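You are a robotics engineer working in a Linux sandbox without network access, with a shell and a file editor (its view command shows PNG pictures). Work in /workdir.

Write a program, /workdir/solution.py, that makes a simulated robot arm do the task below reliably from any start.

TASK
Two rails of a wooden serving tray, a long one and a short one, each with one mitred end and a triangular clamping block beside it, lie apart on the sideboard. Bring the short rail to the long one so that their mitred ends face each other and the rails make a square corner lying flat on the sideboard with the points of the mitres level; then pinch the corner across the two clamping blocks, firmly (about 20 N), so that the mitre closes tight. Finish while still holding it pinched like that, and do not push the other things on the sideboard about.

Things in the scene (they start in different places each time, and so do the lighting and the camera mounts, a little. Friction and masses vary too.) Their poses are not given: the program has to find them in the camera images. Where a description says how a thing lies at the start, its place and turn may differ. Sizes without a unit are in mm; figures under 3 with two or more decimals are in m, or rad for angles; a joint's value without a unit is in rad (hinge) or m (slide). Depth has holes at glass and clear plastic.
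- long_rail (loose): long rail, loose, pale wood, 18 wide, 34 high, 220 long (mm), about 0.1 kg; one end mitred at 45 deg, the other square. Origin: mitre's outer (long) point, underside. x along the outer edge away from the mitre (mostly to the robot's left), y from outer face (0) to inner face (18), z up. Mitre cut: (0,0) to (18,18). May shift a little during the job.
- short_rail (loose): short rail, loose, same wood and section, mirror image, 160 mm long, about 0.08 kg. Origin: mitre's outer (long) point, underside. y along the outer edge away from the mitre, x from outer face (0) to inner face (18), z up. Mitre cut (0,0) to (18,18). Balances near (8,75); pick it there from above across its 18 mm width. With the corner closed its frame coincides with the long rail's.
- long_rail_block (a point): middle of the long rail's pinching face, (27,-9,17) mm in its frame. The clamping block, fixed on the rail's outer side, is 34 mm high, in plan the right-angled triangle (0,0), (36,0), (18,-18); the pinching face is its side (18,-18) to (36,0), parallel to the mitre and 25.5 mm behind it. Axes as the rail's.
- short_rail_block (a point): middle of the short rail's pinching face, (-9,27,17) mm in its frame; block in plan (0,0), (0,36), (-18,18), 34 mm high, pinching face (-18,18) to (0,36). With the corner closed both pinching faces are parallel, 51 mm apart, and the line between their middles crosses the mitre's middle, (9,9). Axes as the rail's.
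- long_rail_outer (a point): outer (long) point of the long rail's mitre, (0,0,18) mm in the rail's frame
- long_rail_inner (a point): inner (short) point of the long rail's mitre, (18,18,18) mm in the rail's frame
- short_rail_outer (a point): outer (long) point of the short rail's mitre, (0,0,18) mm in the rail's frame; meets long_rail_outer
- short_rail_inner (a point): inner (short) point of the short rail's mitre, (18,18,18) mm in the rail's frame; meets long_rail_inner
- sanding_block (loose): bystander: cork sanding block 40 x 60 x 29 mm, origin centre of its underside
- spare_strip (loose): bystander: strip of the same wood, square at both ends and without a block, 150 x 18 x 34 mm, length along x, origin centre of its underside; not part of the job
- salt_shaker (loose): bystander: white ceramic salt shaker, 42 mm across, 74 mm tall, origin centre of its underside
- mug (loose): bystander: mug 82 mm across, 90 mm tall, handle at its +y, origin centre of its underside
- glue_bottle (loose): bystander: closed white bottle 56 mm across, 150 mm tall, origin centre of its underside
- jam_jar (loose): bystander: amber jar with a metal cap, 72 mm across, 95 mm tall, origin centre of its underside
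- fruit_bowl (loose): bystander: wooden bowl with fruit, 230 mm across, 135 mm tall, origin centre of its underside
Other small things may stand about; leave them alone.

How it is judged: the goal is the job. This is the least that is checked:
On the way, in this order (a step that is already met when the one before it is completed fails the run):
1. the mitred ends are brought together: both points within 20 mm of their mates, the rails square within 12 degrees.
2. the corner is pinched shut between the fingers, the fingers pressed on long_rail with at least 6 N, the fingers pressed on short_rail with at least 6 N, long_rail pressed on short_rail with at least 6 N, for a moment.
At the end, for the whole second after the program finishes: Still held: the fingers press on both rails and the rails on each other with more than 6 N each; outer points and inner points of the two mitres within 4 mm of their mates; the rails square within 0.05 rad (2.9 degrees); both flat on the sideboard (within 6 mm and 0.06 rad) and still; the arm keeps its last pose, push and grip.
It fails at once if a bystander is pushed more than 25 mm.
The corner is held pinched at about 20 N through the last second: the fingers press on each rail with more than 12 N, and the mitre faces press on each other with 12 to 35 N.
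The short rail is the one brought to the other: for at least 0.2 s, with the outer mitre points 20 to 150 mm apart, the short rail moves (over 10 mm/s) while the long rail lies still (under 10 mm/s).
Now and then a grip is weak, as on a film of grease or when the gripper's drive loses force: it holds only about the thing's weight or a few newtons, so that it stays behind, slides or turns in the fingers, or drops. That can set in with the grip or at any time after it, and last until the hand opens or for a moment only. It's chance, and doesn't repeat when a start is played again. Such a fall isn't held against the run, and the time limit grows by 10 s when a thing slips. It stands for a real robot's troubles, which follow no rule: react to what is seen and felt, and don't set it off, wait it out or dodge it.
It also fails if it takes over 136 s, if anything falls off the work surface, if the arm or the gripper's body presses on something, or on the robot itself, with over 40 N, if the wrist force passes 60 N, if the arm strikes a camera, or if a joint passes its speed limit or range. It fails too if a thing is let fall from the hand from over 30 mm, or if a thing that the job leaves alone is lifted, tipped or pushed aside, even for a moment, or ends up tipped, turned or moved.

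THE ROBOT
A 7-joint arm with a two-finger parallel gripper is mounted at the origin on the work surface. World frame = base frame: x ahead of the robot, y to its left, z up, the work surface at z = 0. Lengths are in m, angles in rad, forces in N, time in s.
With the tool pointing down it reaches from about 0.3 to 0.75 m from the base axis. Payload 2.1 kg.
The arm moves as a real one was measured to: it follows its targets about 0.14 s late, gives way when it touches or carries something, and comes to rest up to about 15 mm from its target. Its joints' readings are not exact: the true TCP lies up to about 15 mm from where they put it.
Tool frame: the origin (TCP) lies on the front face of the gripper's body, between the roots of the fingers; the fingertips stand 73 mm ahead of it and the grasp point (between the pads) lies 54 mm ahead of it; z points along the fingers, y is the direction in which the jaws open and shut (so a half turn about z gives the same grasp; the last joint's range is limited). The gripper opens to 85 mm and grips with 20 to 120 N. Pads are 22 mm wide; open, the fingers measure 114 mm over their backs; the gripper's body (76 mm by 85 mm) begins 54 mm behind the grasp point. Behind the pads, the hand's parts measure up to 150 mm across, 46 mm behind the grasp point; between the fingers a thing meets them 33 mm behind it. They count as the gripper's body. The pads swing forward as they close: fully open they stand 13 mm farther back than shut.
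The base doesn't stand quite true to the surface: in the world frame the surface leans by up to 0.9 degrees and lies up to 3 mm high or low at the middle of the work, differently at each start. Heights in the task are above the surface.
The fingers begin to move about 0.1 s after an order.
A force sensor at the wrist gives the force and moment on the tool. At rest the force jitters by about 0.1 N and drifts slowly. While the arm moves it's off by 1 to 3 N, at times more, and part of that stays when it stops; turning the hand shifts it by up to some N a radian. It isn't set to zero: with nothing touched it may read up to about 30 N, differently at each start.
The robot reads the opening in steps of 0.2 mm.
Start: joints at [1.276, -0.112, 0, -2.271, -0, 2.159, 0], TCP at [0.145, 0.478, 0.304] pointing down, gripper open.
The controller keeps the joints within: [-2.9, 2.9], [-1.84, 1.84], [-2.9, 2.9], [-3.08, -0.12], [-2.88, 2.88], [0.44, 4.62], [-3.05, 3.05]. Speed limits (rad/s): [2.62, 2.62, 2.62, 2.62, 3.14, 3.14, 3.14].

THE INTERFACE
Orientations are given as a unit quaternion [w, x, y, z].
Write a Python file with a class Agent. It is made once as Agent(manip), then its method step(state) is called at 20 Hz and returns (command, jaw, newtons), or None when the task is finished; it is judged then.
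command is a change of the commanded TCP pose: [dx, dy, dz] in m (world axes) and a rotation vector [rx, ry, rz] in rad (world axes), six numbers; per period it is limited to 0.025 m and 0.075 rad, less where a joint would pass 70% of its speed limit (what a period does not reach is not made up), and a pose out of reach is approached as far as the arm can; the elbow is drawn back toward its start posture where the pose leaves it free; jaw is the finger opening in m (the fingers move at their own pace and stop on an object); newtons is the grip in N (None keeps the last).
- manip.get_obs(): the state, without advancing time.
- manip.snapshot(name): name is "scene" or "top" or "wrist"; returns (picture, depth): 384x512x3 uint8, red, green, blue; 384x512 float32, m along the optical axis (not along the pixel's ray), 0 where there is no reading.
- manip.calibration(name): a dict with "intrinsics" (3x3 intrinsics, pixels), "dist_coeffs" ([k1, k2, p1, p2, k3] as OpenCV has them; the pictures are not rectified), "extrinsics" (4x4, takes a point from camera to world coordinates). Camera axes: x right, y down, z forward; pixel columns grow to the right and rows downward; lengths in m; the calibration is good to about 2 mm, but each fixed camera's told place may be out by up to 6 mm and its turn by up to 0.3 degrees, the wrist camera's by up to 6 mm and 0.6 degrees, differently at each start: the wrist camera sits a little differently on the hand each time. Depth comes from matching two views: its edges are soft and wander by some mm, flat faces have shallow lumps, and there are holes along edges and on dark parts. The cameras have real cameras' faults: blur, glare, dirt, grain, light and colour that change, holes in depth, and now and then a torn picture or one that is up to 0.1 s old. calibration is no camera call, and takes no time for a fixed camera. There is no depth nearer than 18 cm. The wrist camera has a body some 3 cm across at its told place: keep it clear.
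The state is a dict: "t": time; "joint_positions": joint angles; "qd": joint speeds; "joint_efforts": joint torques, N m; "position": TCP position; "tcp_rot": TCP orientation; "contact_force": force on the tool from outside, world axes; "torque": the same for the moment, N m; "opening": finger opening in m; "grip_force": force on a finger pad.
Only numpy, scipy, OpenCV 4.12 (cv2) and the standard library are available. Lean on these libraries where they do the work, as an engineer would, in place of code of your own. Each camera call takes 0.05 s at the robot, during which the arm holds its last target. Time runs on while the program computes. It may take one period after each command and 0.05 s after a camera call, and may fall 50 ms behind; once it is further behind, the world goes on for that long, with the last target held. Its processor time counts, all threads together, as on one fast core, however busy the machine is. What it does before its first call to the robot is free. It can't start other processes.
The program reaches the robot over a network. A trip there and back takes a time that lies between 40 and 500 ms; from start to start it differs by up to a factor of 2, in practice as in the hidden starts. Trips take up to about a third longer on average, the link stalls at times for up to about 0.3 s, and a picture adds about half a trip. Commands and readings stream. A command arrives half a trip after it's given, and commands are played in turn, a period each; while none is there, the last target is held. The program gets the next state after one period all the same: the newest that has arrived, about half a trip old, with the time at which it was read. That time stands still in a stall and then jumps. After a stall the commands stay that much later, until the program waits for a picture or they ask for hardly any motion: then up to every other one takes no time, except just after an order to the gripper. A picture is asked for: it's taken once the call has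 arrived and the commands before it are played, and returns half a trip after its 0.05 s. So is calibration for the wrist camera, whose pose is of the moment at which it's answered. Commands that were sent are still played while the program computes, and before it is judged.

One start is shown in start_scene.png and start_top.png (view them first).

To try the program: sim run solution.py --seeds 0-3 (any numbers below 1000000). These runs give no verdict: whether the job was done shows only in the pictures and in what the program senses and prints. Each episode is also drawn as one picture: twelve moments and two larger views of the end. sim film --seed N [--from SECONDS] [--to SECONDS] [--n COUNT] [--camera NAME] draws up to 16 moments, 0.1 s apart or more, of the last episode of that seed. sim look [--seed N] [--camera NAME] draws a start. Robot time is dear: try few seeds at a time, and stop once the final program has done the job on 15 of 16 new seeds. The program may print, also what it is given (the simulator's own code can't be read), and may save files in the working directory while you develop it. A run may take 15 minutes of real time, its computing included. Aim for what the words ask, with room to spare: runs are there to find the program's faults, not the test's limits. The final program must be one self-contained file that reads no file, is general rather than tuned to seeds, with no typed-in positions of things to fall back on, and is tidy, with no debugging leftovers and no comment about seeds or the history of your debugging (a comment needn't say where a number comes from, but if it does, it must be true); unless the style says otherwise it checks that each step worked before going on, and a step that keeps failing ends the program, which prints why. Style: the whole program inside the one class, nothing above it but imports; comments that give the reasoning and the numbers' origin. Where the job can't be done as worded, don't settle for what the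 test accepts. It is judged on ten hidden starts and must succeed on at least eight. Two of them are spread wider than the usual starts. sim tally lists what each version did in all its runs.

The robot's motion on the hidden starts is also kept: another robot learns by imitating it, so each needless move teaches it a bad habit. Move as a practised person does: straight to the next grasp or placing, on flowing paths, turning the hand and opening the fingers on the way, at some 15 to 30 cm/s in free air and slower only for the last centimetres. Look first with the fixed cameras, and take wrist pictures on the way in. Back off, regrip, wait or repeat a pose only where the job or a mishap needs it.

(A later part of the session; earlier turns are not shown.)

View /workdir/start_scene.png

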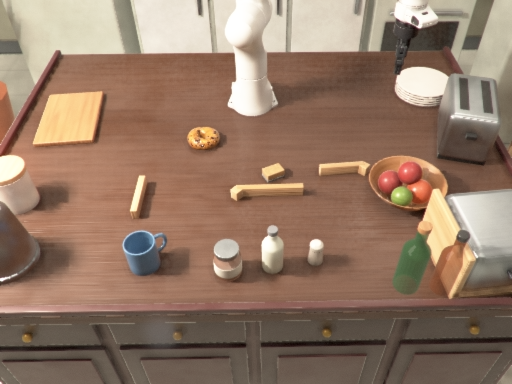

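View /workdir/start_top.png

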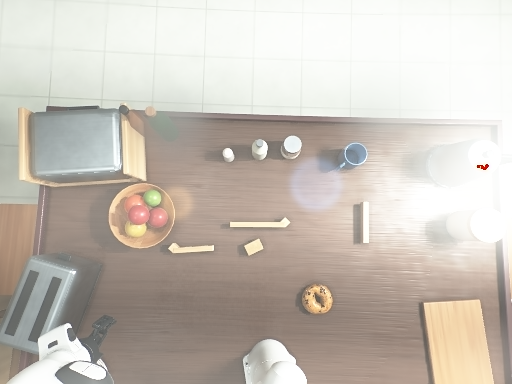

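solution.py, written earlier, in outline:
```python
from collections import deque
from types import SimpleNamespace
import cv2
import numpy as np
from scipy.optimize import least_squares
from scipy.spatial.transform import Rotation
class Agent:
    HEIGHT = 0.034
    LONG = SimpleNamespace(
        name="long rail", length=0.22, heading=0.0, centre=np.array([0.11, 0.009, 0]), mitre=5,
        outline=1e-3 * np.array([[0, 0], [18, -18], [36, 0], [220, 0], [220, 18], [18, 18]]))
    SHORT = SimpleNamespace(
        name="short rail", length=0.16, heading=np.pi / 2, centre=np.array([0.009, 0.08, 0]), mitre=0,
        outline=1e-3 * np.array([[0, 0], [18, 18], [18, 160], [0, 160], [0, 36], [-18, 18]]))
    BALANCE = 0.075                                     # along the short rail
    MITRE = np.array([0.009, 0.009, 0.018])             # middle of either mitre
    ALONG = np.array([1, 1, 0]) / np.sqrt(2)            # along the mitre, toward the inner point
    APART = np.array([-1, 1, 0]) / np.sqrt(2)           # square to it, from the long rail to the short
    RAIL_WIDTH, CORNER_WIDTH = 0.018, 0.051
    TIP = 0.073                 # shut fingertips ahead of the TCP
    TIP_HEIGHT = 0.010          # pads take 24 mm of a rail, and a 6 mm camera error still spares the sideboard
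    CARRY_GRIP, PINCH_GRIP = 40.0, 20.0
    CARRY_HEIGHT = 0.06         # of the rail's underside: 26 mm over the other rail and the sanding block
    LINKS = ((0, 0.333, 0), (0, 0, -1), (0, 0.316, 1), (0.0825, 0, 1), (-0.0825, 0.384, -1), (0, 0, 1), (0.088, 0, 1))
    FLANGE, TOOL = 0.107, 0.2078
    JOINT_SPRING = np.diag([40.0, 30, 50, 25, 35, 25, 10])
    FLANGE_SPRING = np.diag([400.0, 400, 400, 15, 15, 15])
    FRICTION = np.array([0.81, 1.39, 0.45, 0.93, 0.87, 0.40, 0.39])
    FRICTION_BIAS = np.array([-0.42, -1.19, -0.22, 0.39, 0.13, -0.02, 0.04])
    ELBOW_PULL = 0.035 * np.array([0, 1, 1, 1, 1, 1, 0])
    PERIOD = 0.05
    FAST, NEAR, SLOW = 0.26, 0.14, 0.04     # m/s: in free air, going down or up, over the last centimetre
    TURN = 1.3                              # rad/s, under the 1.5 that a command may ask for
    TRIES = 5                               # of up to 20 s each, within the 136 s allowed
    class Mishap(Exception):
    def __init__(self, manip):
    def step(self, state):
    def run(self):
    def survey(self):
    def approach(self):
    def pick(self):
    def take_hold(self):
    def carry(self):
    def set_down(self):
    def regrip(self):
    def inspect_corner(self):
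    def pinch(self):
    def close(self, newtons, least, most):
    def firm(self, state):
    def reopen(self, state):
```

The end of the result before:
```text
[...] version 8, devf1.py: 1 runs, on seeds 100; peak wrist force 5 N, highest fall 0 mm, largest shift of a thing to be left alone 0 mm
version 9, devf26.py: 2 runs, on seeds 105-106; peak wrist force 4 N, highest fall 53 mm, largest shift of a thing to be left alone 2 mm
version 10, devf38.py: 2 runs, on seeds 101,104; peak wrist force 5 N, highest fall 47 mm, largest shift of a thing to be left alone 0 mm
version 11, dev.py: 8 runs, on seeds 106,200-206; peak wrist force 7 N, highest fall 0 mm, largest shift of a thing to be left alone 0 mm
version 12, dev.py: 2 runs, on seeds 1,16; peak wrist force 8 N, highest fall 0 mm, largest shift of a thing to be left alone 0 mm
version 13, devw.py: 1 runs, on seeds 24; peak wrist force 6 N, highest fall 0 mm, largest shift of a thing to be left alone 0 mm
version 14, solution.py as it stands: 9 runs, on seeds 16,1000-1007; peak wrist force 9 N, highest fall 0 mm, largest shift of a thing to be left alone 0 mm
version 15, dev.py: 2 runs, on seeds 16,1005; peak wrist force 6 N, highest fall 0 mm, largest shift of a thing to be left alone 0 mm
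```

```bash
cd /workdir && sed -n 270,470p solution.py
```

```bash
cd /workdir && sed -n 470,660p solution.py; cat refit.py; cat devtail.py
```

```text
            self.here[6] = 0.0
            yield from self.hold(self.delay)
            for _ in range(int(1.0 / self.PERIOD)):
                yield from self.hold(self.PERIOD)
                old, new = self.states[-3], self.states[-1]
                if new["t"] > old["t"] and abs(new["opening"] - old["opening"]) < 0.0003 and old["opening"] < most:
                    break
            if not least < new["opening"] < most:
                raise self.Mishap(f"the fingers stopped at {new['opening'] * 1e3:.1f} mm, "
                                  f"not between {least * 1e3:.0f} and {most * 1e3:.0f}")
            if self.firm(new):
                return
            yield from self.reopen(new)
        raise self.Mishap("the grip stays weak")

    def firm(self, state):
        return state["grip_force"] > 0.75 * self.grip

    def reopen(self, state):
        """A weak grip may last until the hand opens, so the fingers open where they are, to shut again."""
        print(f"{state['t']:.1f} s: the grip is only {state['grip_force']:.1f} N.")
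        self.here[6] = self.open_width
        yield from self.hold(0.35)

    def let_go(self):
        """After a mishap: ease to a stop, put down what is still held, open the fingers and draw them clear."""
        carried, self.holding = self.holding, False
        velocity = self.velocity
        for share in (0.8, 0.6, 0.4, 0.2):
            yield self.drive(self.here + np.r_[share * velocity, 0])
        if carried:
            self.short = None
        if carried and self.states[-1]["opening"] > self.RAIL_WIDTH - 0.004:
            yield from self.come_to_rest()
            before = self.force()
            while (self.force() - before)[2] < 2.5 and self.tip_height(self.here) > self.TIP_HEIGHT - 0.004:
                yield self.drive(self.here - [0, 0, 0.03 * self.PERIOD, 0, 0, 0, 0])
            self.short = self.laid_on(self.table, self.hand(self.here) @ self.in_hand)
        if self.here[6] == 0:
            self.here[6] = self.open_width
            yield from self.hold(0.3)
        yield from self.follow(self.path(*self.up_to(0.06)))

    def find_short_again(self):
        """The short rail is not where it should be. It is the one bar that is not on the map of things that
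        stay put. If the arm hides it from the fixed cameras, the wrist camera looks from higher up."""
        for name in ("scene", "top", "wrist"):
            if name == "wrist":
                yield from self.follow(self.path(*self.up_to(0.2)))
                yield from self.hold(0.25)
            view = self.wrist_view() if name == "wrist" else self.fixed_view(name)
            found = self.find(view, self.SHORT, self.long, new=True)
            if found is not None:
                self.short = self.laid_on(self.table, found)
                return
        raise self.Mishap("no camera shows the short rail standing on the sideboard")

    def corner(self):
        """How the mitres meet: step along them, gap between them, and the angle off square."""
        short = np.linalg.inv(self.long) @ self.short
        miss = self.apply(short, self.MITRE) - self.MITRE
        return miss @ self.ALONG, miss @ self.APART, self.yaw(short)

    # ------------------------------------------------------------------ where the hand goes

    def plan_grasp(self):
        """Straight down at the balance point if there is room. The knuckles stand 50 mm out to each side, so
        beside the bowl the hand leans away about the rail's axis; the rail rolls into the pads as they shut.
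        The lean stays under the 0.49 rad at which the 18 x 34 section would topple."""
        options = []
        for lean in (0, 0.1, -0.1, 0.2, -0.2, 0.3, -0.3, 0.38, -0.38):
            for slide, opening in ((0, 0.042), (0, 0.034), (-0.012, 0.034), (0.012, 0.034)):
                # The lean pivots in the middle of the pads' hold, and lifts the tips to spare the lower finger.
                pivot = self.short @ self.pose((0.009, self.BALANCE + slide, 0.024), (0, lean, 0))
                reach = 0.024 - self.TIP_HEIGHT - 0.012 * abs(lean)
                hand = pivot @ self.pose((0, 0, self.TIP - reach)) @ self.pointing_down(-np.pi / 2)
                grasp = self.station(hand, opening + 0.01 * abs(lean))
                options.append((self.crowding(grasp) + 0.03 * abs(lean) + 0.2 * abs(slide) - 0.1 * opening, grasp))
        grasp = min(options, key=lambda option: option[0])[1]
        # The last joint turns 3.05 rad either way. In the few degrees it cannot reach, the pads turn the rail;
        # the cost on turning keeps the hand from swinging round to the other end of its range for a trifle.
        options = []
        for turn in (0, -2 * np.pi, 2 * np.pi):
            turned = grasp + [0, 0, 0, turn, 0, 0, 0]
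            wrist = self.wrist_angle(turned)
            excess = wrist - np.clip(wrist, -2.97, 2.97)
            turned[3] += excess
            options.append((abs(excess) + 0.04 * abs(turned[3] - self.here[3]), turned))
        return min(options, key=lambda option: option[0])[1]

    def docked(self, gap, height, step=0.0):
        """The station at which the held rail is square to the long one, this far from its mitre and this high."""
        rail = self.long @ self.pose(gap * self.APART + step * self.ALONG + [0, 0, height])
        return self.station(rail @ np.linalg.inv(self.in_hand), 0.0)

    def plan_pinch(self):
        """Pads across the two blocks, camera on the inner side. The 22 mm pads have only 1.7 mm to spare on the
        25.5 mm faces before they meet the rails, so they go 3.5 mm toward the outer point. Beside something
        tall the hand opens less, or leans about the line of the pinch, which keeps the pads flat on the faces."""
        short = np.linalg.inv(self.long) @ self.short
        middle = (np.array([0.027, -0.009, 0]) + self.apply(short, [-0.009, 0.027, 0])) / 2 - 0.0035 * self.ALONG
        pivot = self.long @ self.pose((*middle[:2], 0.022)) @ self.pointing_down(self.yaw(short) / 2 - 0.75 * np.pi)
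        ahead = self.fingertip(self.CORNER_WIDTH) - (0.022 - self.TIP_HEIGHT)
        options = []
        for lean in (0, 0.2, -0.2, 0.4, -0.4):
            for opening in (0.072, 0.064):
                goal = self.station(pivot @ self.pose(rotvec=(0, lean, 0)) @ self.pose((0, 0, -ahead)), opening)
                options.append((self.crowding(goal, self.HEIGHT + 0.01) + 0.02 * abs(lean) - 0.1 * opening, goal))
        return min(options, key=lambda option: option[0])[1]

    def up_to(self, height):
        """The leg, if one is needed, that draws the fingertips back to this height."""
        rise = height - self.tip_height(self.here)
        return [(self.backed(self.here, rise), self.NEAR)] if rise > 0.005 else []

    def backed(self, station, distance):
        """The station drawn back along the fingers."""
        return station - np.r_[distance * self.hand(station)[:3, 2], 0, 0, 0, 0]

    def tip_height(self, station):
        return self.apply(np.linalg.inv(self.table), station[:3])[2]

    def station(self, hand, jaw):
        axis = np.cross([0, 0, -1], hand[:3, 2])
        tilt = axis / np.sinc(np.arcsin(np.linalg.norm(axis)) / np.pi)
        return np.r_[self.apply(hand, [0, 0, self.TIP]), self.yaw(self.pose(rotvec=-tilt) @ hand), tilt[:2], jaw]

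    def hand(self, station):
        tips = self.pose(station[:3], (*station[4:6], 0)) @ self.pointing_down(station[3])
        return tips @ self.pose((0, 0, -self.TIP))

    # ------------------------------------------------------------------ keeping clear of things

    def fingertip(self, opening):
        """The pads swing on 57.5 mm links, which puts them the task's 13 mm farther back when fully open."""
        return self.TIP - 0.0575 + np.sqrt(0.0575 ** 2 - (opening / 2 - 0.0055) ** 2)

    def hand_parts(self, opening):
        """Corners of the hand's convex parts in the tool frame: the task's sizes, and for the links
        between them the outlines in the wrist pictures."""
        half, tip = opening / 2, self.fingertip(opening)
        finger = [(0.011, [(half, tip), (half + 0.008, tip), (half + 0.015, tip - 0.038), (half, tip - 0.038)]),
                  (0.018, [(half + 0.001, tip - 0.044), (half + 0.014, tip - 0.044), (0.02, -0.03), (0.007, -0.03)]),
                  (0.012, [(half + 0.01, tip - 0.036), (half + 0.033, tip - 0.046), (0.069, -0.025), (0.02, -0.035)])]
        parts = [np.array([(x, side * y, z) for x in (-depth, depth) for y, z in outline])
                 for depth, outline in finger for side in (-1, 1)]
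        body = [(side * x, y, z) for side in (-1, 1) for x, z in ((0.015, 0), (0.035, -0.03)) for y in (-0.042, 0.042)]
        return parts + [np.array(body)]

    def map_obstacles(self, view):
        """For every centimetre of height, how far each spot is from anything that high. The map starts 0.2 m
        ahead of the base and ends 0.22 m up, which leaves out the robot in its start pose."""
        self.cell, self.map_corner, self.map_shift = 0.003, np.array([0.2, -0.7]), np.zeros(3)
        self.mapped_long, self.mapped_short = self.long, self.short
        height = np.nan_to_num(view.height)
        # Lone wild readings disagree with their neighbours, and the false ramp that soft depth hangs from a
        # high edge has much higher ones.
        smooth = cv2.medianBlur(height, 3)
        standing = (abs(height - smooth) < 0.008) & (height > cv2.dilate(smooth, np.ones((3, 3))) - 0.015)
        standing &= (height > 0.015) & (height < 0.22)
        cells = np.round((view.cloud[standing][:, :2] - self.map_corner) / self.cell).astype(int)
        top = np.zeros((470, 250))
        inside = np.all((cells >= 0) & (cells < top.shape[::-1]), axis=1)
        np.maximum.at(top, (cells[inside, 1], cells[inside, 0]), height[standing][inside])
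        # The short rail, with the 12 mm skirt that soft depth gives it, is no obstacle; nor are specks.
        outline = self.apply(self.short, np.c_[self.SHORT.outline, np.zeros(6)])[:, :2]
        outline = np.int32(np.round((outline - self.map_corner) / self.cell))
        rail = cv2.fillPoly(np.zeros(top.shape, np.uint8), [outline], 1)
        top[(cv2.dilate(rail, np.ones((9, 9))) > 0) & (top < self.HEIGHT + 0.01)] = 0
        top[cv2.boxFilter(np.float32(top > 0), -1, (5, 5), normalize=False) < 5] = 0
        self.levels = np.arange(0.02, 0.225, 0.01)
        # Compared with the wrist camera's depth, the top camera's loses a cell or so of a thin rim.
        top = cv2.dilate(top, cv2.getStructuringElement(cv2.MORPH_CROSS, (3, 3)))
        self.distances = np.dstack([self.cell * cv2.distanceTransform(np.uint8(top < level - 0.005), cv2.DIST_L2, 5)
                                    for level in self.levels])

    def register(self, seen, mapped):
        """Shift the map to agree with the arm, by a rail seen from the wrist that has not moved since mapping."""
        shift = (self.apply(seen, self.MITRE) - self.apply(mapped, self.MITRE)) * [1, 1, 0]
        if np.linalg.norm(shift) < 0.03 and mapped[:3, 0] @ seen[:3, 0] > np.cos(0.04):
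            self.map_shift = shift

    def mapped_distances(self, points):
        cells = np.round((points[..., :2] - self.map_corner) / self.cell).astype(int)
        cells = np.clip(cells, 0, np.array(self.distances.shape[1::-1]) - 1)
        return self.distances[cells[..., 1], cells[..., 0]]

    def clearance(self, stations, above=0.0):
        """For each station, how near points on the hand, its camera and a held rail are to things over 'above'."""
        parts = self.hand_parts(self.RAIL_WIDTH if self.holding else stations[-1][6])
        parts.append(self.mount[:3, 3] + 0.02 * np.r_[np.eye(3), -np.eye(3)])
        if self.holding:
            parts.append(self.apply(self.in_hand, np.c_[self.SHORT.outline, np.zeros(6)]))
        body = np.vstack([part + share * (np.roll(part, 1, 0) - part)
                          for part in parts for share in np.arange(0, 1, 0.2)])
        points = np.array([self.apply(self.hand(s), body) for s in stations])
        heights = self.apply(np.linalg.inv(self.table), points)[..., 2:]
        distances = np.hypot(self.mapped_distances(points - self.map_shift), np.maximum(heights - self.levels, 0))
        return distances[..., self.levels > above].min(2)

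    def crowding(self, goal, above=0.0):
```

```text
    def crowding(self, goal, above=0.0):
        """How badly the last 4 cm of the approach to a goal fall short of 10 mm of room, over all of the hand."""
        room = self.clearance([self.backed(goal, distance) for distance in (0, 0.02, 0.04)], above)
        return np.linalg.norm(np.maximum(0.01 - room, 0))

    def clearest(self, ways, margin):
        """The first way that keeps the margin (or the room it starts with, if that is less), else the best."""
        shortfalls = []
        for way in ways:
            room = self.clearance(way[::2]).min(1)
            # The room asked for grows from what there is at the start to the margin as the hand moves off.
            gone = np.linalg.norm(way[::2, :3] - way[0, :3], axis=1)
            shortfalls.append((np.minimum(room[0] - 0.003 + 0.15 * gone, margin) - room).max())
            if shortfalls[-1] <= 0:
                break
        return ways[np.argmin(shortfalls)]

    # ------------------------------------------------------------------ moving

    def path(self, *legs, blend=0.6):
        """Stations a period apart along legs of (end, speed). Smoothing over 'blend' seconds rounds the
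        corners and eases the start and the stop, so that the legs flow into each other."""
        knots = np.array([self.here] + [end for end, _ in legs])
        moves = np.diff(knots, axis=0)
        times = np.r_[0, np.cumsum([max(np.linalg.norm(move[:3]) / speed, np.linalg.norm(move[3:6]) / self.TURN, 1e-3)
                                    for move, (_, speed) in zip(moves, legs)])]
        window = np.hanning(int(round(blend / self.PERIOD)) + 2)[1:-1]
        ticks = np.arange(1 - len(window), np.ceil(times[-1] / self.PERIOD) + len(window)) * self.PERIOD
        smooth = [np.convolve(np.interp(ticks, times, column), window / window.sum(), "valid")
                  for column in knots.T[:6]]
        # A leg's jaw order is given as the hand enters that leg.
        leg = np.searchsorted(times, np.arange(len(smooth[0])) * self.PERIOD - blend / 2, "right")
        return np.column_stack(smooth + [knots[np.clip(leg, min(1, len(legs)), len(legs)), 6]])

    def follow(self, way, guarded=False):
        """Play a path. A guarded one stops at 8 N, well over the 3 N that the sensor shows from motion alone."""
        before = self.force()
        for station in way:
            self.check_hold()
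            if guarded and np.linalg.norm(self.force() - before) > 8:
                raise self.Mishap("the hand met something on its way down")
            yield self.drive(station)

    def check_hold(self):
        if self.holding and self.states[-1]["opening"] < self.RAIL_WIDTH - 0.004:
            raise self.Mishap("the short rail slipped out of the fingers")

    def hold(self, seconds):
        yield from self.follow([self.here] * int(round(seconds / self.PERIOD)))

    def come_to_rest(self):
        """Wait until the readings have caught up with the orders and show under 2 mm/s."""
        yield from self.hold(self.delay - 0.15)
        for _ in range(int(1.0 / self.PERIOD)):
            old, new = self.states[-4], self.states[-1]
            if np.linalg.norm(new["position"] - old["position"]) < 0.002 * (new["t"] - old["t"]):
                return
            yield from self.hold(self.PERIOD)

    def nudge(self, shift):
        yield from self.follow(self.path((self.here + np.r_[shift, 0, 0, 0, 0], self.SLOW), blend=0.3))

    def drive(self, station):
        """One period's command. Friction would leave the hand 3 to 8 mm behind its target, so the order leads
        the station by the spring stretch that just overcomes each joint's friction in its direction of travel."""
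        self.velocity, self.here = (station - self.here)[:6], np.array(station)
        hand = self.hand(station)
        joints = self.solve_joints(self.joints, hand)
        # The direction turns round within 0.2 s, once a joint has gone back by 0.4 mrad.
        self.sliding = np.clip(self.sliding + np.clip((joints - self.joints) / 2e-4, -0.5, 0.5), -1, 1)
        self.joints = joints
        _, at_flange = self.kinematics(joints, self.FLANGE)
        _, at_tcp = self.kinematics(joints, self.TOOL)
        torque = self.FRICTION_BIAS + self.FRICTION * self.sliding + 0.8 * self.holding * at_tcp[2]     # rail: 0.8 N
        stretch = np.linalg.solve(self.JOINT_SPRING + at_flange.T @ self.FLANGE_SPRING @ at_flange, torque)
        command = self.twist(self.ordered, self.displaced(hand, at_tcp @ stretch))
        # What passes the controller's limits would be lost, so it is kept for the next period.
        command /= max(1, np.linalg.norm(command[:3]) / 0.024, np.linalg.norm(command[3:]) / 0.074)
        self.ordered = self.displaced(self.ordered, command)
        return command, float(station[6]), self.grip

    def kinematics(self, joints, ahead):
        """Pose and Jacobian of the point this far along the last joint's axis."""
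        T, frames = np.eye(4), []
        for (a, d, sa), angle in zip(self.LINKS, joints):
            ca, c, s = 1 - abs(sa), np.cos(angle), np.sin(angle)
            T = T @ [[c, -s, 0, a], [s * ca, c * ca, -sa, -sa * d], [s * sa, c * sa, ca, ca * d], [0, 0, 0, 1]]
            frames.append(T)
        axes, origins = np.array(frames)[:, :3, 2], np.array(frames)[:, :3, 3]
        T = T @ self.pose((0, 0, ahead))
        return T, np.vstack([np.cross(axes, T[:3, 3] - origins).T, axes.T])

    def solve_joints(self, joints, hand, periods=1):
        """The joints for a nearby pose as the controller finds them: least change, plus the elbow's pull."""
        for pull in (periods * self.ELBOW_PULL * (self.home - joints), np.zeros(7)):
            T, jacobian = self.kinematics(joints, self.TOOL)
            joints = joints + pull + np.linalg.pinv(jacobian) @ (self.twist(T, hand) - jacobian @ pull)
        return joints

    def wrist_angle(self, goal):
        """The last joint's angle at this station, reached slowly enough for the elbow to settle."""
        joints = self.joints
        for station in np.linspace(self.here, goal, 13)[1:]:
            joints = self.solve_joints(joints, self.hand(station), periods=40)
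        return joints[6]

    def tcp(self):
        state = self.states[-1]
        return self.pose(state["position"], Rotation.from_quat(state["tcp_rot"], scalar_first=True).as_rotvec())

    def force(self):
        return np.mean([state["contact_force"] for state in list(self.states)[-3:]], axis=0)

    # ------------------------------------------------------------------ seeing

    def correct_mount(self):
        """The wrist camera sits up to 6 mm from its told place. The fingers are too near to give depth, and
        the corner of their hole is the left pad's tip: move the camera so that the tip is seen where it is."""
        opening = self.states[-1]["opening"]
        tip = self.apply(np.linalg.inv(self.mount), [-0.011, opening / 2, self.fingertip(opening)])
        K = self.lens["intrinsics"]
        told = (K @ tip)[:2] / tip[2]
        col, row = np.round(told).astype(int)
        for _ in range(3):
            hole = cv2.medianBlur(np.uint8(self.manip.snapshot("wrist")[1] == 0), 3)
            top = row + 15 - np.median(hole[row - 15:row + 16, col - 35:col - 15].sum(0)) + 0.5
            # The hole overlaps the pad by 2 pixels: with that taken off, a held rail is seen midway between the pads.
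            edge = col - 15 + np.median(hole[int(top) + 2:int(top) + 9, col - 15:col + 16].sum(1)) - 2.5
            shift = (np.array([edge, top]) - told) / np.diag(K)[:2] * tip[2]
            if np.all(abs(shift) < 0.01):
                ray, shift = tip / np.linalg.norm(tip), np.r_[shift, 0]
                self.mount = self.mount @ self.pose(ray * (ray @ shift) - shift)
                return
        raise self.Mishap("the wrist camera does not show the fingers where they should be")

    def fixed_view(self, name):
        # From afar the rails are often overexposed and lose their colour, so brightness alone is used.
        lens = self.manip.calibration(name)
        return self.make_view(*self.manip.snapshot(name), lens, lens["extrinsics"], yellow=0.0)

    def wrist_view(self, yellow=1.0):
        picture, depth = self.manip.snapshot("wrist")
        self.states.append(self.manip.get_obs())
        # The arm is at rest, which is the moment to take over the real elbow: near a joint limit it strays.
        self.joints = self.solve_joints(np.array(self.states[-1]["joint_positions"]), self.hand(self.here), periods=0)
        view = self.make_view(picture, depth, self.lens, self.tcp() @ self.mount, yellow)
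        for part in self.hand_parts(self.states[-1]["opening"]):
            self.hide(view, self.apply(self.tcp(), part))
        return view

    def hide(self, view, corners):
        hull = cv2.convexHull(np.int32(np.round(self.project(view, corners))))
        cv2.fillConvexPoly(view.hidden, hull, 1)
        cv2.polylines(view.hidden, [hull], True, 1, 7)

    def look(self, *wanted, sides=3, joined=False):
        """Measure each (rail, expected pose, how far off it may be) from the wrist, and the held rail too.
        Three sides, two along a rail and one across it, are the least that fix its pose. A picture that
        does not fit may be torn or glaring: another is taken and searched more widely."""
        yield from self.hold(0.25)      # the arm is 0.14 s late, and a picture may be 0.1 s old
        for yellow, wider in ((1.0, 0.0), (1.0, 0.01), (0.0, 0.02)):
            view = self.wrist_view(yellow)
            self.check_hold()
            if view.table is not None:
                self.table = view.table
            found = []
            if self.holding:
                found.append((self.SHORT, *self.fit_held(view)))
                self.hide(view, self.apply(found[0][1], np.c_[self.SHORT.outline, np.full(6, self.HEIGHT)]))
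            for rail, expected, reach in wanted:
                T = self.search(view, rail, self.laid_on(self.table, expected), reach + wider, 0.05 + 5 * wider, joined)
                found.append((rail, *self.fit(view, rail, T, joined=joined)))
            missing = [rail.name for rail, _, shares in found if (shares > 0.4).sum() < sides or shares.mean() < 0.6]
            if not missing:
                if self.holding:
                    self.in_hand = np.linalg.inv(self.tcp()) @ found.pop(0)[1]
                return [T for _, T, _ in found]
        raise self.Mishap(f"the wrist camera does not show the {missing[0]} where it should be")

    def fit_held(self, view):
        """The held rail's pose. Its height and pitch show only faintly, in its width (to some 5 mm and 0.06 rad), so
        they are taken from the grasp unless the picture says that it has slid down or turned by more."""
        expected = self.search(view, self.SHORT, self.tcp() @ self.in_hand, 0.012, 0.0)
        free, shares = self.fit(view, self.SHORT, expected, lift=0.01, pitch=0.15)
        change = np.linalg.inv(expected) @ free
        sunk = self.apply(change, [0.009, self.BALANCE, self.HEIGHT])[2] - self.HEIGHT
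        if sunk < -0.005 or abs(change[2, 1]) > 0.1:
            return free, shares
        return self.fit(view, self.SHORT, expected)

    def make_view(self, picture, depth, lens, camera, yellow):
import os;os.environ['OPENBLAS_NUM_THREADS']='1'
import pickle,glob,numpy as np
from solution import *
a=Agent(None);inv=np.linalg.inv
for f in sorted(glob.glob('data/r_*')):
    log,pics,fits=pickle.load(open(f,'rb'));out=[]
    for i,p in enumerate(pics[:6]):
        if p[2]['intrinsics'][0,0]>200: continue
        v=a.make_view(*p[:5]);a.states.append(p[6])
        for part in a.hand_parts(p[6]['opening']): a.hide(v,a.apply(a.tcp(),part))
        for name,x in {x[1]:x for x in fits if x[0]==i}.items():
            r=a.LONG if name[0]=='l' else a.SHORT
            T,sh=a.fit(v,r,x[2],**x[3]);d=(a.apply(inv(x[4][0])@T,a.MITRE)-a.MITRE)*1e3
            out.append(f'{i}{name[0]} {(sh>.4).sum()}/{len(sh)} {np.sort(sh)[0]:.1f} {d[0]:+.1f},{d[1]:+.1f}')
    print(f[7:-4],' | '.join(out))


import pickle, time
Base = Agent
class Agent(Base):
    def __init__(s, m):
        super().__init__(m); s.log=[]; s.pics=[]; s.fits=[]; s.id=f'{time.time()+np.random.default_rng().integers(99999):.3f}'; print(s.id)
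    def step(s, st):
        try: r=super().step(st)
        except Exception:
            import traceback; traceback.print_exc(); print(traceback.format_exc()); r=None
        if r is None: pickle.dump((s.log,s.pics,s.fits),open(f'/workdir/data/r_{s.id}.pkl','wb'))
        else: s.log.append((st,s.here.copy(),s.ordered.copy(),s.sliding.copy(),s.holding))
        return r
    def make_view(s, picture, depth, lens, camera, yellow):
        v=super().make_view(picture, depth, lens, camera, yellow)
        s.pics.append((picture,depth,lens,camera,yellow,v.hidden,s.states[-1],len(s.log))); return v
    def fit(s, view, rail, T, **k):
        r=super().fit(view,rail,T,**k); s.fits.append((len(s.pics)-1,rail.name,T,k,r)); return r
```

```bash
cd /workdir && cat > st.py <<'E'
import os;os.environ['OPENBLAS_NUM_THREADS']='1'
import pickle,glob,numpy as np
from solution import *
a=Agent(None);inv=np.linalg.inv
for f in sorted(glob.glob('data/r_*')):
    log,pics,fits=pickle.load(open(f,'rb'));out=[]
    for i,p in enumerate(pics):
        fs={x[1]:x for x in fits if x[0]==i and x[3].get('joined')}
        if len(fs)<2: continue
        v=a.make_view(*p[:5]);a.states.append(p[6])
        for part in a.hand_parts(p[6]['opening']): a.hide(v,a.apply(a.tcp(),part))
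        res=[]
        for mode in range(3):
            if mode==2:
                T=fs['short rail'][4][0]
                a.hide(v,a.apply(T,[[x,y,z] for x in(-.001,.019) for y in(.157,.163) for z in(0,.034)]))
            a.long,a.short=[a.fit(v,r,fs[r.name][2],joined=True,lift=0.002 if mode==1 else 1e-5)[0] for r in(a.LONG,a.SHORT)]
            s,g,an=a.corner();res.append(f'{s*1e3:+.1f}/{g*1e3:+.1f}')
        out.append(('P ' if p[6]['opening']<.055 else 'I ')+' '.join(res))
    print(f[7:-4].ljust(5),' | '.join(out))
E
python3 st.py
```

```text
1     I -0.1/+2.6 -0.1/+2.6 -0.1/+2.6 | P +0.7/+0.8 +1.2/+1.1 +6.3/+6.4
100   I -1.2/+0.0 -1.3/+0.4 -1.0/+0.1 | P -1.3/+0.1 -1.3/+0.7 -0.7/+0.7
1005  I +2.0/+1.2 +2.2/+0.0 +1.6/+0.9 | P +3.4/+0.8 +4.1/+0.3 +2.8/-0.1 | I +2.3/+1.1 +2.5/+0.1 +1.9/+0.9 | I +0.9/+1.2 +1.1/+0.2 +0.6/+0.9 | P +2.6/+0.9 +3.2/+0.4 +1.9/-0.1
101   I -2.6/+2.2 -2.5/+1.8 -2.6/+2.1 | I -1.5/+0.5 -1.4/+0.1 -1.6/+0.4 | P -1.4/+0.8 -0.6/+0.8 -1.4/+0.8
102   I -2.0/-0.2 -2.0/-0.3 -2.0/-0.2 | P -2.1/+0.3 -2.6/+0.2 -2.1/+0.3
103   I +0.5/+0.2 +0.5/+0.3 +0.7/+0.4 | P +0.2/+0.2 +2.1/+0.9 +0.5/+0.7
104   I +0.8/+0.5 +0.9/+0.3 +0.8/+0.5 | P +0.9/+1.0 +1.3/+1.0 +0.8/+1.0
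105   I -0.3/+0.2 -0.3/+0.2 -0.3/+0.3 | P +1.0/-0.6 +1.9/-0.4 +0.9/-0.7
106   I -0.7/+0.3 -0.8/+0.7 -0.4/+0.5 | P -1.0/-0.0 +0.7/+0.8 -0.3/+0.7
107   I -0.8/+0.6 -0.7/+0.3 -0.9/+0.6 | P +0.0/+0.7 -0.3/+0.3 -0.3/+0.2
11    I +0.4/+2.1 +0.5/+1.9 +0.4/+2.2 | P +0.8/-0.1 +1.6/+0.0 +0.8/-0.0
13    I +0.2/-0.5 +0.0/+0.0 +0.5/-0.3 | P -0.2/-0.2 +1.1/+0.7 +0.5/+0.8
15    I -1.0/+0.4 -1.1/+0.7 -0.9/+0.5 | P -1.0/+0.6 -0.2/+0.9 -0.7/+0.8
16    I -3.5/+2.9 -3.4/+2.7 -3.3/+2.9 | I +1.3/+0.3 +1.5/+0.3 +1.6/+0.4 | P +1.8/+1.2 -0.1/+1.3 +2.3/+1.8
1799216861.219 I +0.9/+2.4 +0.7/+1.6 +0.6/+2.0 | P +1.4/+1.3 +1.3/+0.5 +0.6/+0.4 | P +1.7/+1.0 +1.7/+0.3 +1.1/+0.2
2     I +1.2/-0.6 +1.0/+0.2 +1.5/-0.3 | P -0.1/+0.1 +0.0/+0.5 +0.2/+0.6
200   I -0.4/+0.4 -0.4/+0.2 -0.4/+0.4 | P -0.6/+0.5 +0.3/+1.0 -0.6/+0.7
201   I -0.3/+0.6 -0.1/+0.0 -0.3/+0.5 | P -0.2/+0.4 -0.5/-0.1 -0.8/-0.2
202   I +0.6/+0.7 +0.8/+0.0 +0.6/+0.5 | P +0.5/+0.7 +1.2/+1.0 +0.6/+0.9
203   I -1.0/+0.3 -0.9/+0.3 -0.8/+0.4 | P -1.3/+0.3 -0.8/+0.7 -1.1/+0.7
204   I -0.4/+0.4 -0.3/+0.1 -0.4/+0.3 | P +0.1/+0.5 +0.1/+0.7 +0.2/+0.6
205   I -1.5/+0.6 -1.5/+0.8 -1.3/+0.8 | P -1.8/+0.0 -0.7/+0.5 -1.4/+0.6
206   I -1.1/+0.2 -1.0/-0.1 -1.2/+0.1 | P -0.9/+0.3 +0.5/+0.5 -0.9/+0.2
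32    I -0.5/-0.2 -0.5/-0.1 -0.4/-0.1 | P -1.0/+0.4 +0.2/+0.7 -1.0/+0.4
4     I +0.4/+0.3 +0.5/-0.1 +0.4/+0.3 | P +0.1/+0.5 +1.4/+0.4 -0.3/-0.1
5     I +1.9/-0.1 +1.9/-0.0 +1.9/-0.1 | P +1.4/-0.2 +2.9/+0.3 +1.6/+0.0
```

```bash
cd /workdir && sim run solution.py --seeds 1008-1011 2>&1 | tail -40
```

```text
seed 1008: ran (20.75 s, 0.7 s of it while the program computed)
  peaks (forces smoothed over 0.04 s; joint_speed as a share of its limit): {'wrist_N': 4.72, 'joint_speed': 0.58}
  printed:
    Set down: step -1.2 mm, gap 0.3 mm, 0.4 degrees off square.
    Pinched: step -1.3 mm, 0.2 degrees off square, 50.5 mm across, 21.9 N.
seed 1009: ran (37.11 s, 1.39 s of it while the program computed)
  peaks (forces smoothed over 0.04 s; joint_speed as a share of its limit): {'wrist_N': 9.37, 'joint_speed': 0.37}
  printed:
    13.9 s: the wrist camera does not show the short rail where it should be.
    Set down: step -0.3 mm, gap 1.1 mm, 0.1 degrees off square.
    Pinched: step -0.2 mm, -0.1 degrees off square, 50.5 mm across, 22.7 N.
seed 1010: ran (21.81 s, 0.63 s of it while the program computed)
  peaks (forces smoothed over 0.04 s; joint_speed as a share of its limit): {'wrist_N': 4.11, 'joint_speed': 0.39}
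  printed:
    Set down: step 0.0 mm, gap 1.5 mm, 0.7 degrees off square.
    Pinched: step -0.4 mm, 0.1 degrees off square, 50.5 mm across, 25.0 N.
seed 1011: ran (21.16 s, 0.97 s of it while the program computed)
  peaks (forces smoothed over 0.04 s; joint_speed as a share of its limit): {'wrist_N': 4.76, 'joint_speed': 0.39}
  printed:
    Set down: step 1.0 mm, gap 0.2 mm, 0.2 degrees off square.
    Pinched: step 1.6 mm, 0.1 degrees off square, 50.5 mm across, 23.0 N.
seed 1008 drawn, picture: /workdir/pics/film_73_1008.png
seed 1009 drawn, picture: /workdir/pics/film_73_1009.png
seed 1010 drawn, picture: /workdir/pics/film_73_1010.png
seed 1011 drawn, picture: /workdir/pics/film_73_1011.png
4 run
```

View /workdir/pics/film_73_1009.png

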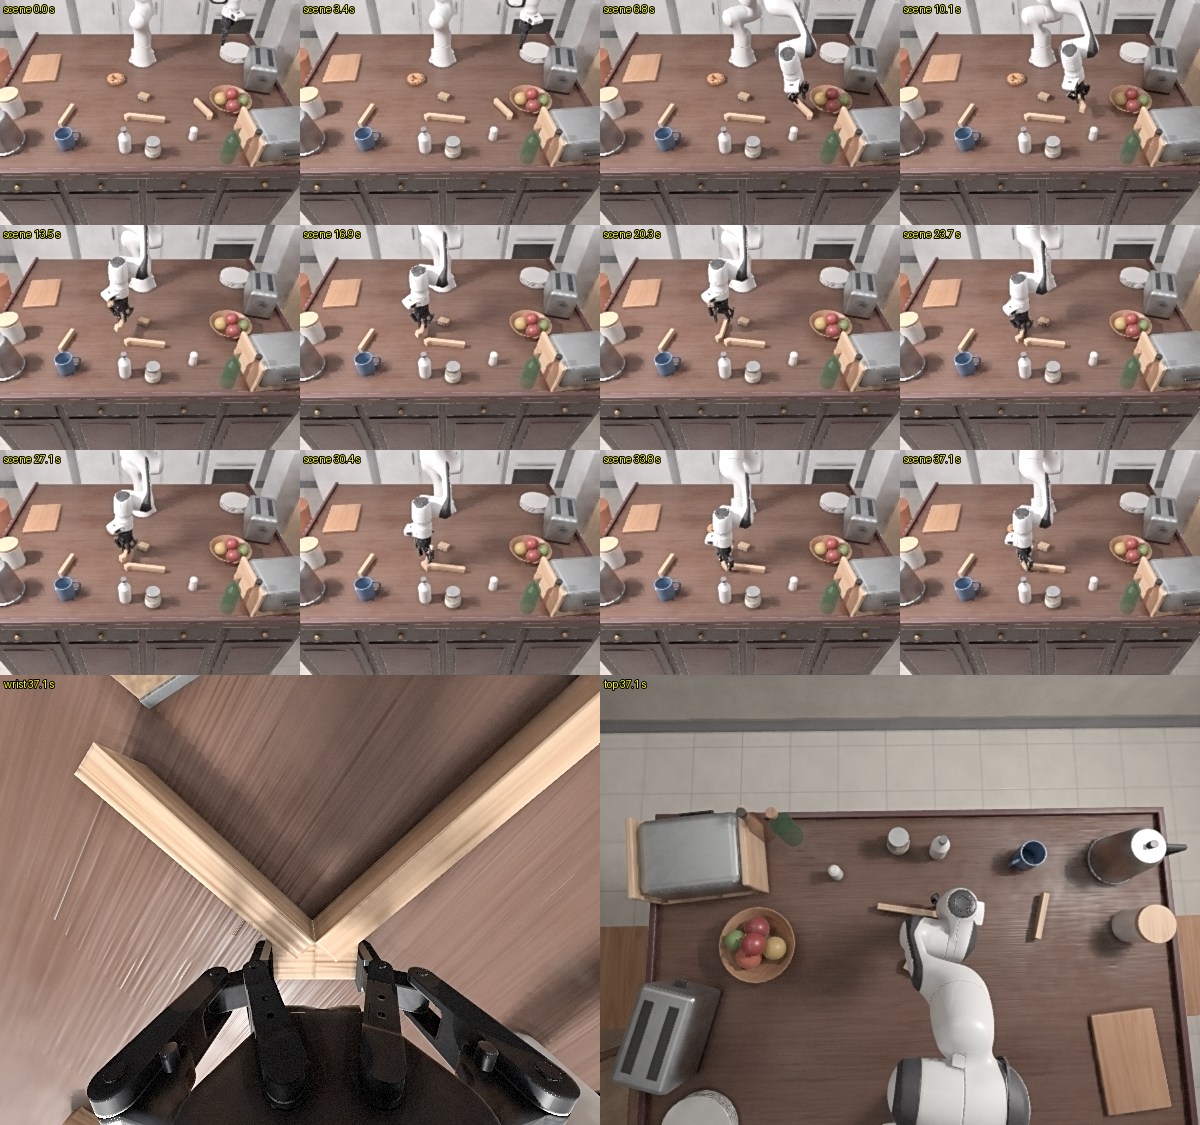

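```bash
cd /workdir && sim film --seed 1009 --from 6 --to 17 --n 12 --camera wrist
```

```text
picture: /workdir/pics/part_2_1009.png
```

View /workdir/pics/part_2_1009.png

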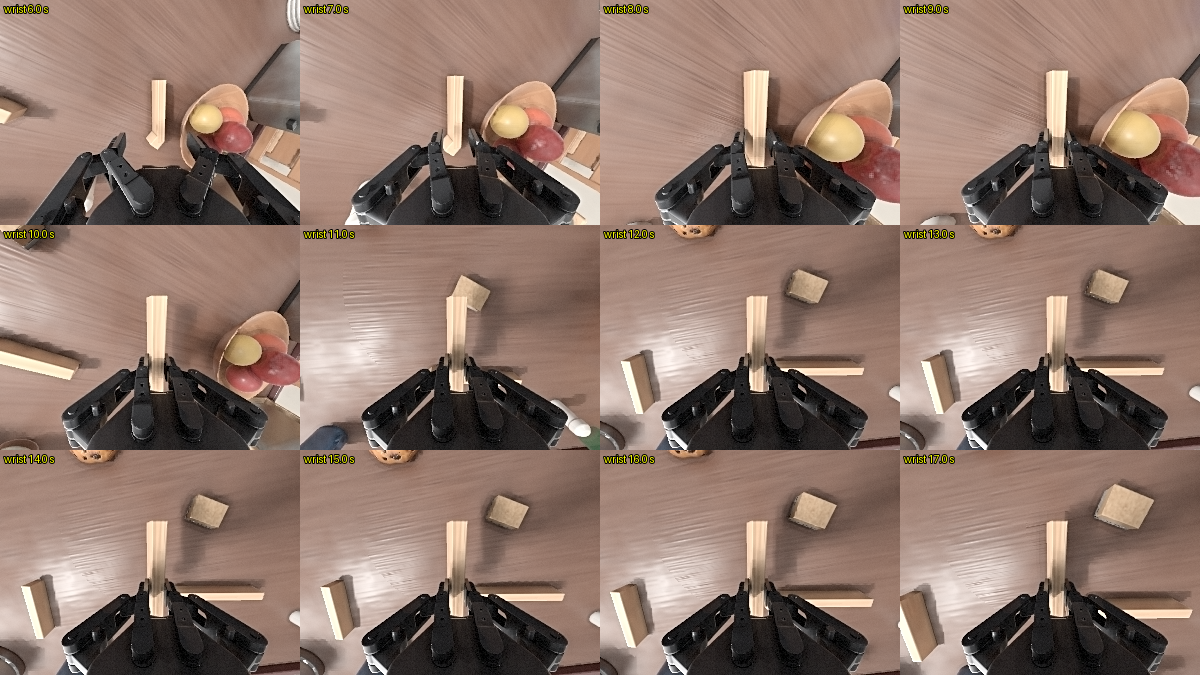

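```bash
cd /workdir && sim run solution.py --seeds 1012-1015 2>&1 | tail -40
```

```text
seed 1012: ran (21.57 s, 0.74 s of it while the program computed)
  peaks (forces smoothed over 0.04 s; joint_speed as a share of its limit): {'wrist_N': 5.06, 'joint_speed': 0.46}
  printed:
    Set down: step 0.6 mm, gap 0.8 mm, 0.0 degrees off square.
    Pinched: step 1.0 mm, -0.3 degrees off square, 50.5 mm across, 23.4 N.
seed 1013: ran (22.19 s, 0.87 s of it while the program computed)
  peaks (forces smoothed over 0.04 s; joint_speed as a share of its limit): {'wrist_N': 4.25, 'joint_speed': 0.39}
  printed:
    Set down: step 0.8 mm, gap -0.0 mm, 0.4 degrees off square.
    Pinched: step 0.4 mm, -0.0 degrees off square, 50.5 mm across, 23.1 N.
seed 1014: ran (22.18 s, 0.97 s of it while the program computed)
  peaks (forces smoothed over 0.04 s; joint_speed as a share of its limit): {'wrist_N': 4.34, 'joint_speed': 0.45}
  printed:
    Set down: step -1.6 mm, gap 2.2 mm, 0.2 degrees off square.
    Pinched: step -1.4 mm, 0.1 degrees off square, 50.5 mm across, 24.5 N.
seed 1015: ran (22.77 s, 0.88 s of it while the program computed)
  peaks (forces smoothed over 0.04 s; joint_speed as a share of its limit): {'wrist_N': 4.62, 'joint_speed': 0.39}
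  printed:
    Set down: step 0.2 mm, gap 0.1 mm, 0.4 degrees off square.
    Pinched: step 0.3 mm, 0.0 degrees off square, 50.5 mm across, 21.7 N.
seed 1012 drawn, picture: /workdir/pics/film_77_1012.png
seed 1013 drawn, picture: /workdir/pics/film_77_1013.png
seed 1014 drawn, picture: /workdir/pics/film_77_1014.png
seed 1015 drawn, picture: /workdir/pics/film_77_1015.png
4 run
```

```bash
cd /workdir && python3 - <<'E'
import cv2,glob,numpy as np
t=[]
for s in range(1000,1016):
    f=sorted(glob.glob(f'pics/film_*_{s}.png'),key=lambda p:int(p.split('_')[1]))[0]
    im=cv2.imread(f)[675+150:675+350,170:470].copy()
    cv2.putText(im,str(s),(4,16),0,0.6,(0,255,255),2);t.append(im)
cv2.imwrite('m.png',np.vstack([np.hstack(t[i:i+4]) for i in range(0,16,4)]))
E
sim tally solution.py | tail -5; awk 'length>120' solution.py | wc -l; grep -n -i -E "seed|dbg|debug|open\(" solution.py
```

View /workdir/m.png

```text
version 11, dev.py: 8 runs, on seeds 106,200-206; peak wrist force 7 N, highest fall 0 mm, largest shift of a thing to be left alone 0 mm
version 12, dev.py: 2 runs, on seeds 1,16; peak wrist force 8 N, highest fall 0 mm, largest shift of a thing to be left alone 0 mm
version 13, devw.py: 1 runs, on seeds 24; peak wrist force 6 N, highest fall 0 mm, largest shift of a thing to be left alone 0 mm
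version 14, solution.py as it stands: 17 runs, on seeds 16,1000-1015; peak wrist force 9 N, highest fall 0 mm, largest shift of a thing to be left alone 0 mm
version 15, dev.py: 2 runs, on seeds 16,1005; peak wrist force 6 N, highest fall 0 mm, largest shift of a thing to be left alone 0 mm
0
263:            yield from self.reopen(state)
282:            yield from self.reopen(new)
288:    def reopen(self, state):
```

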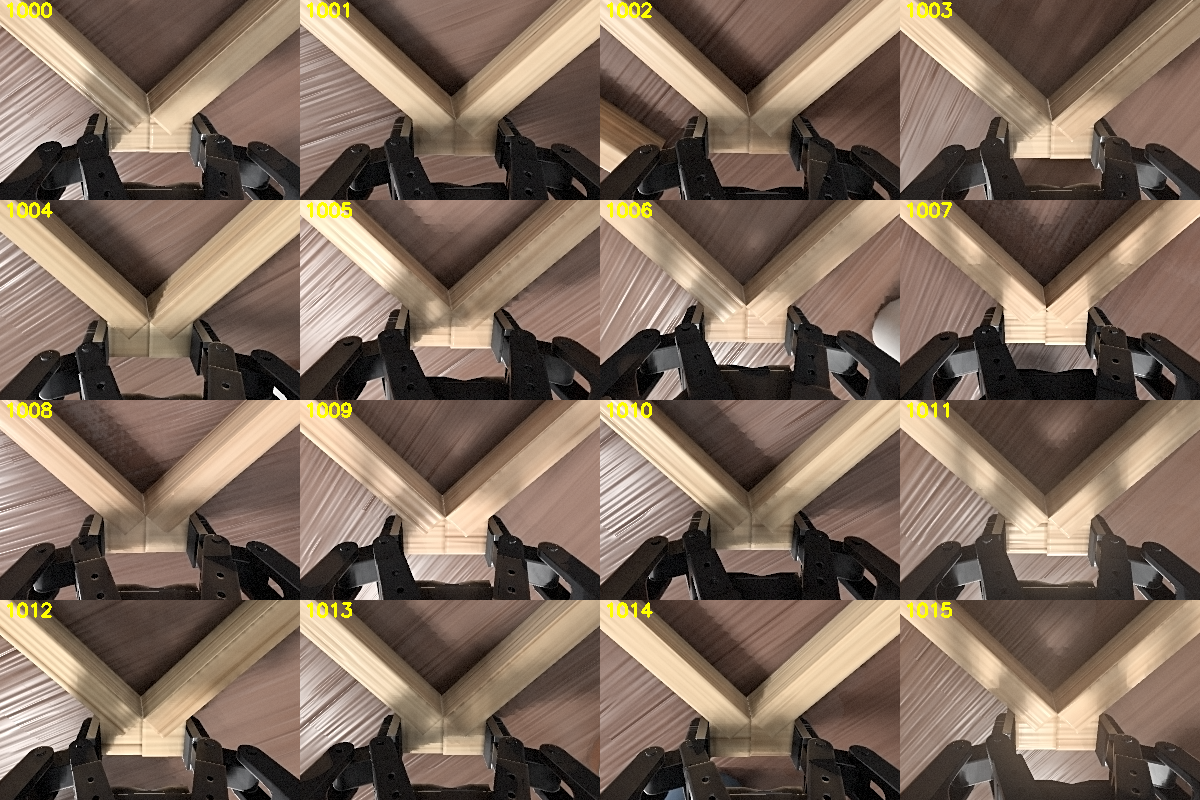

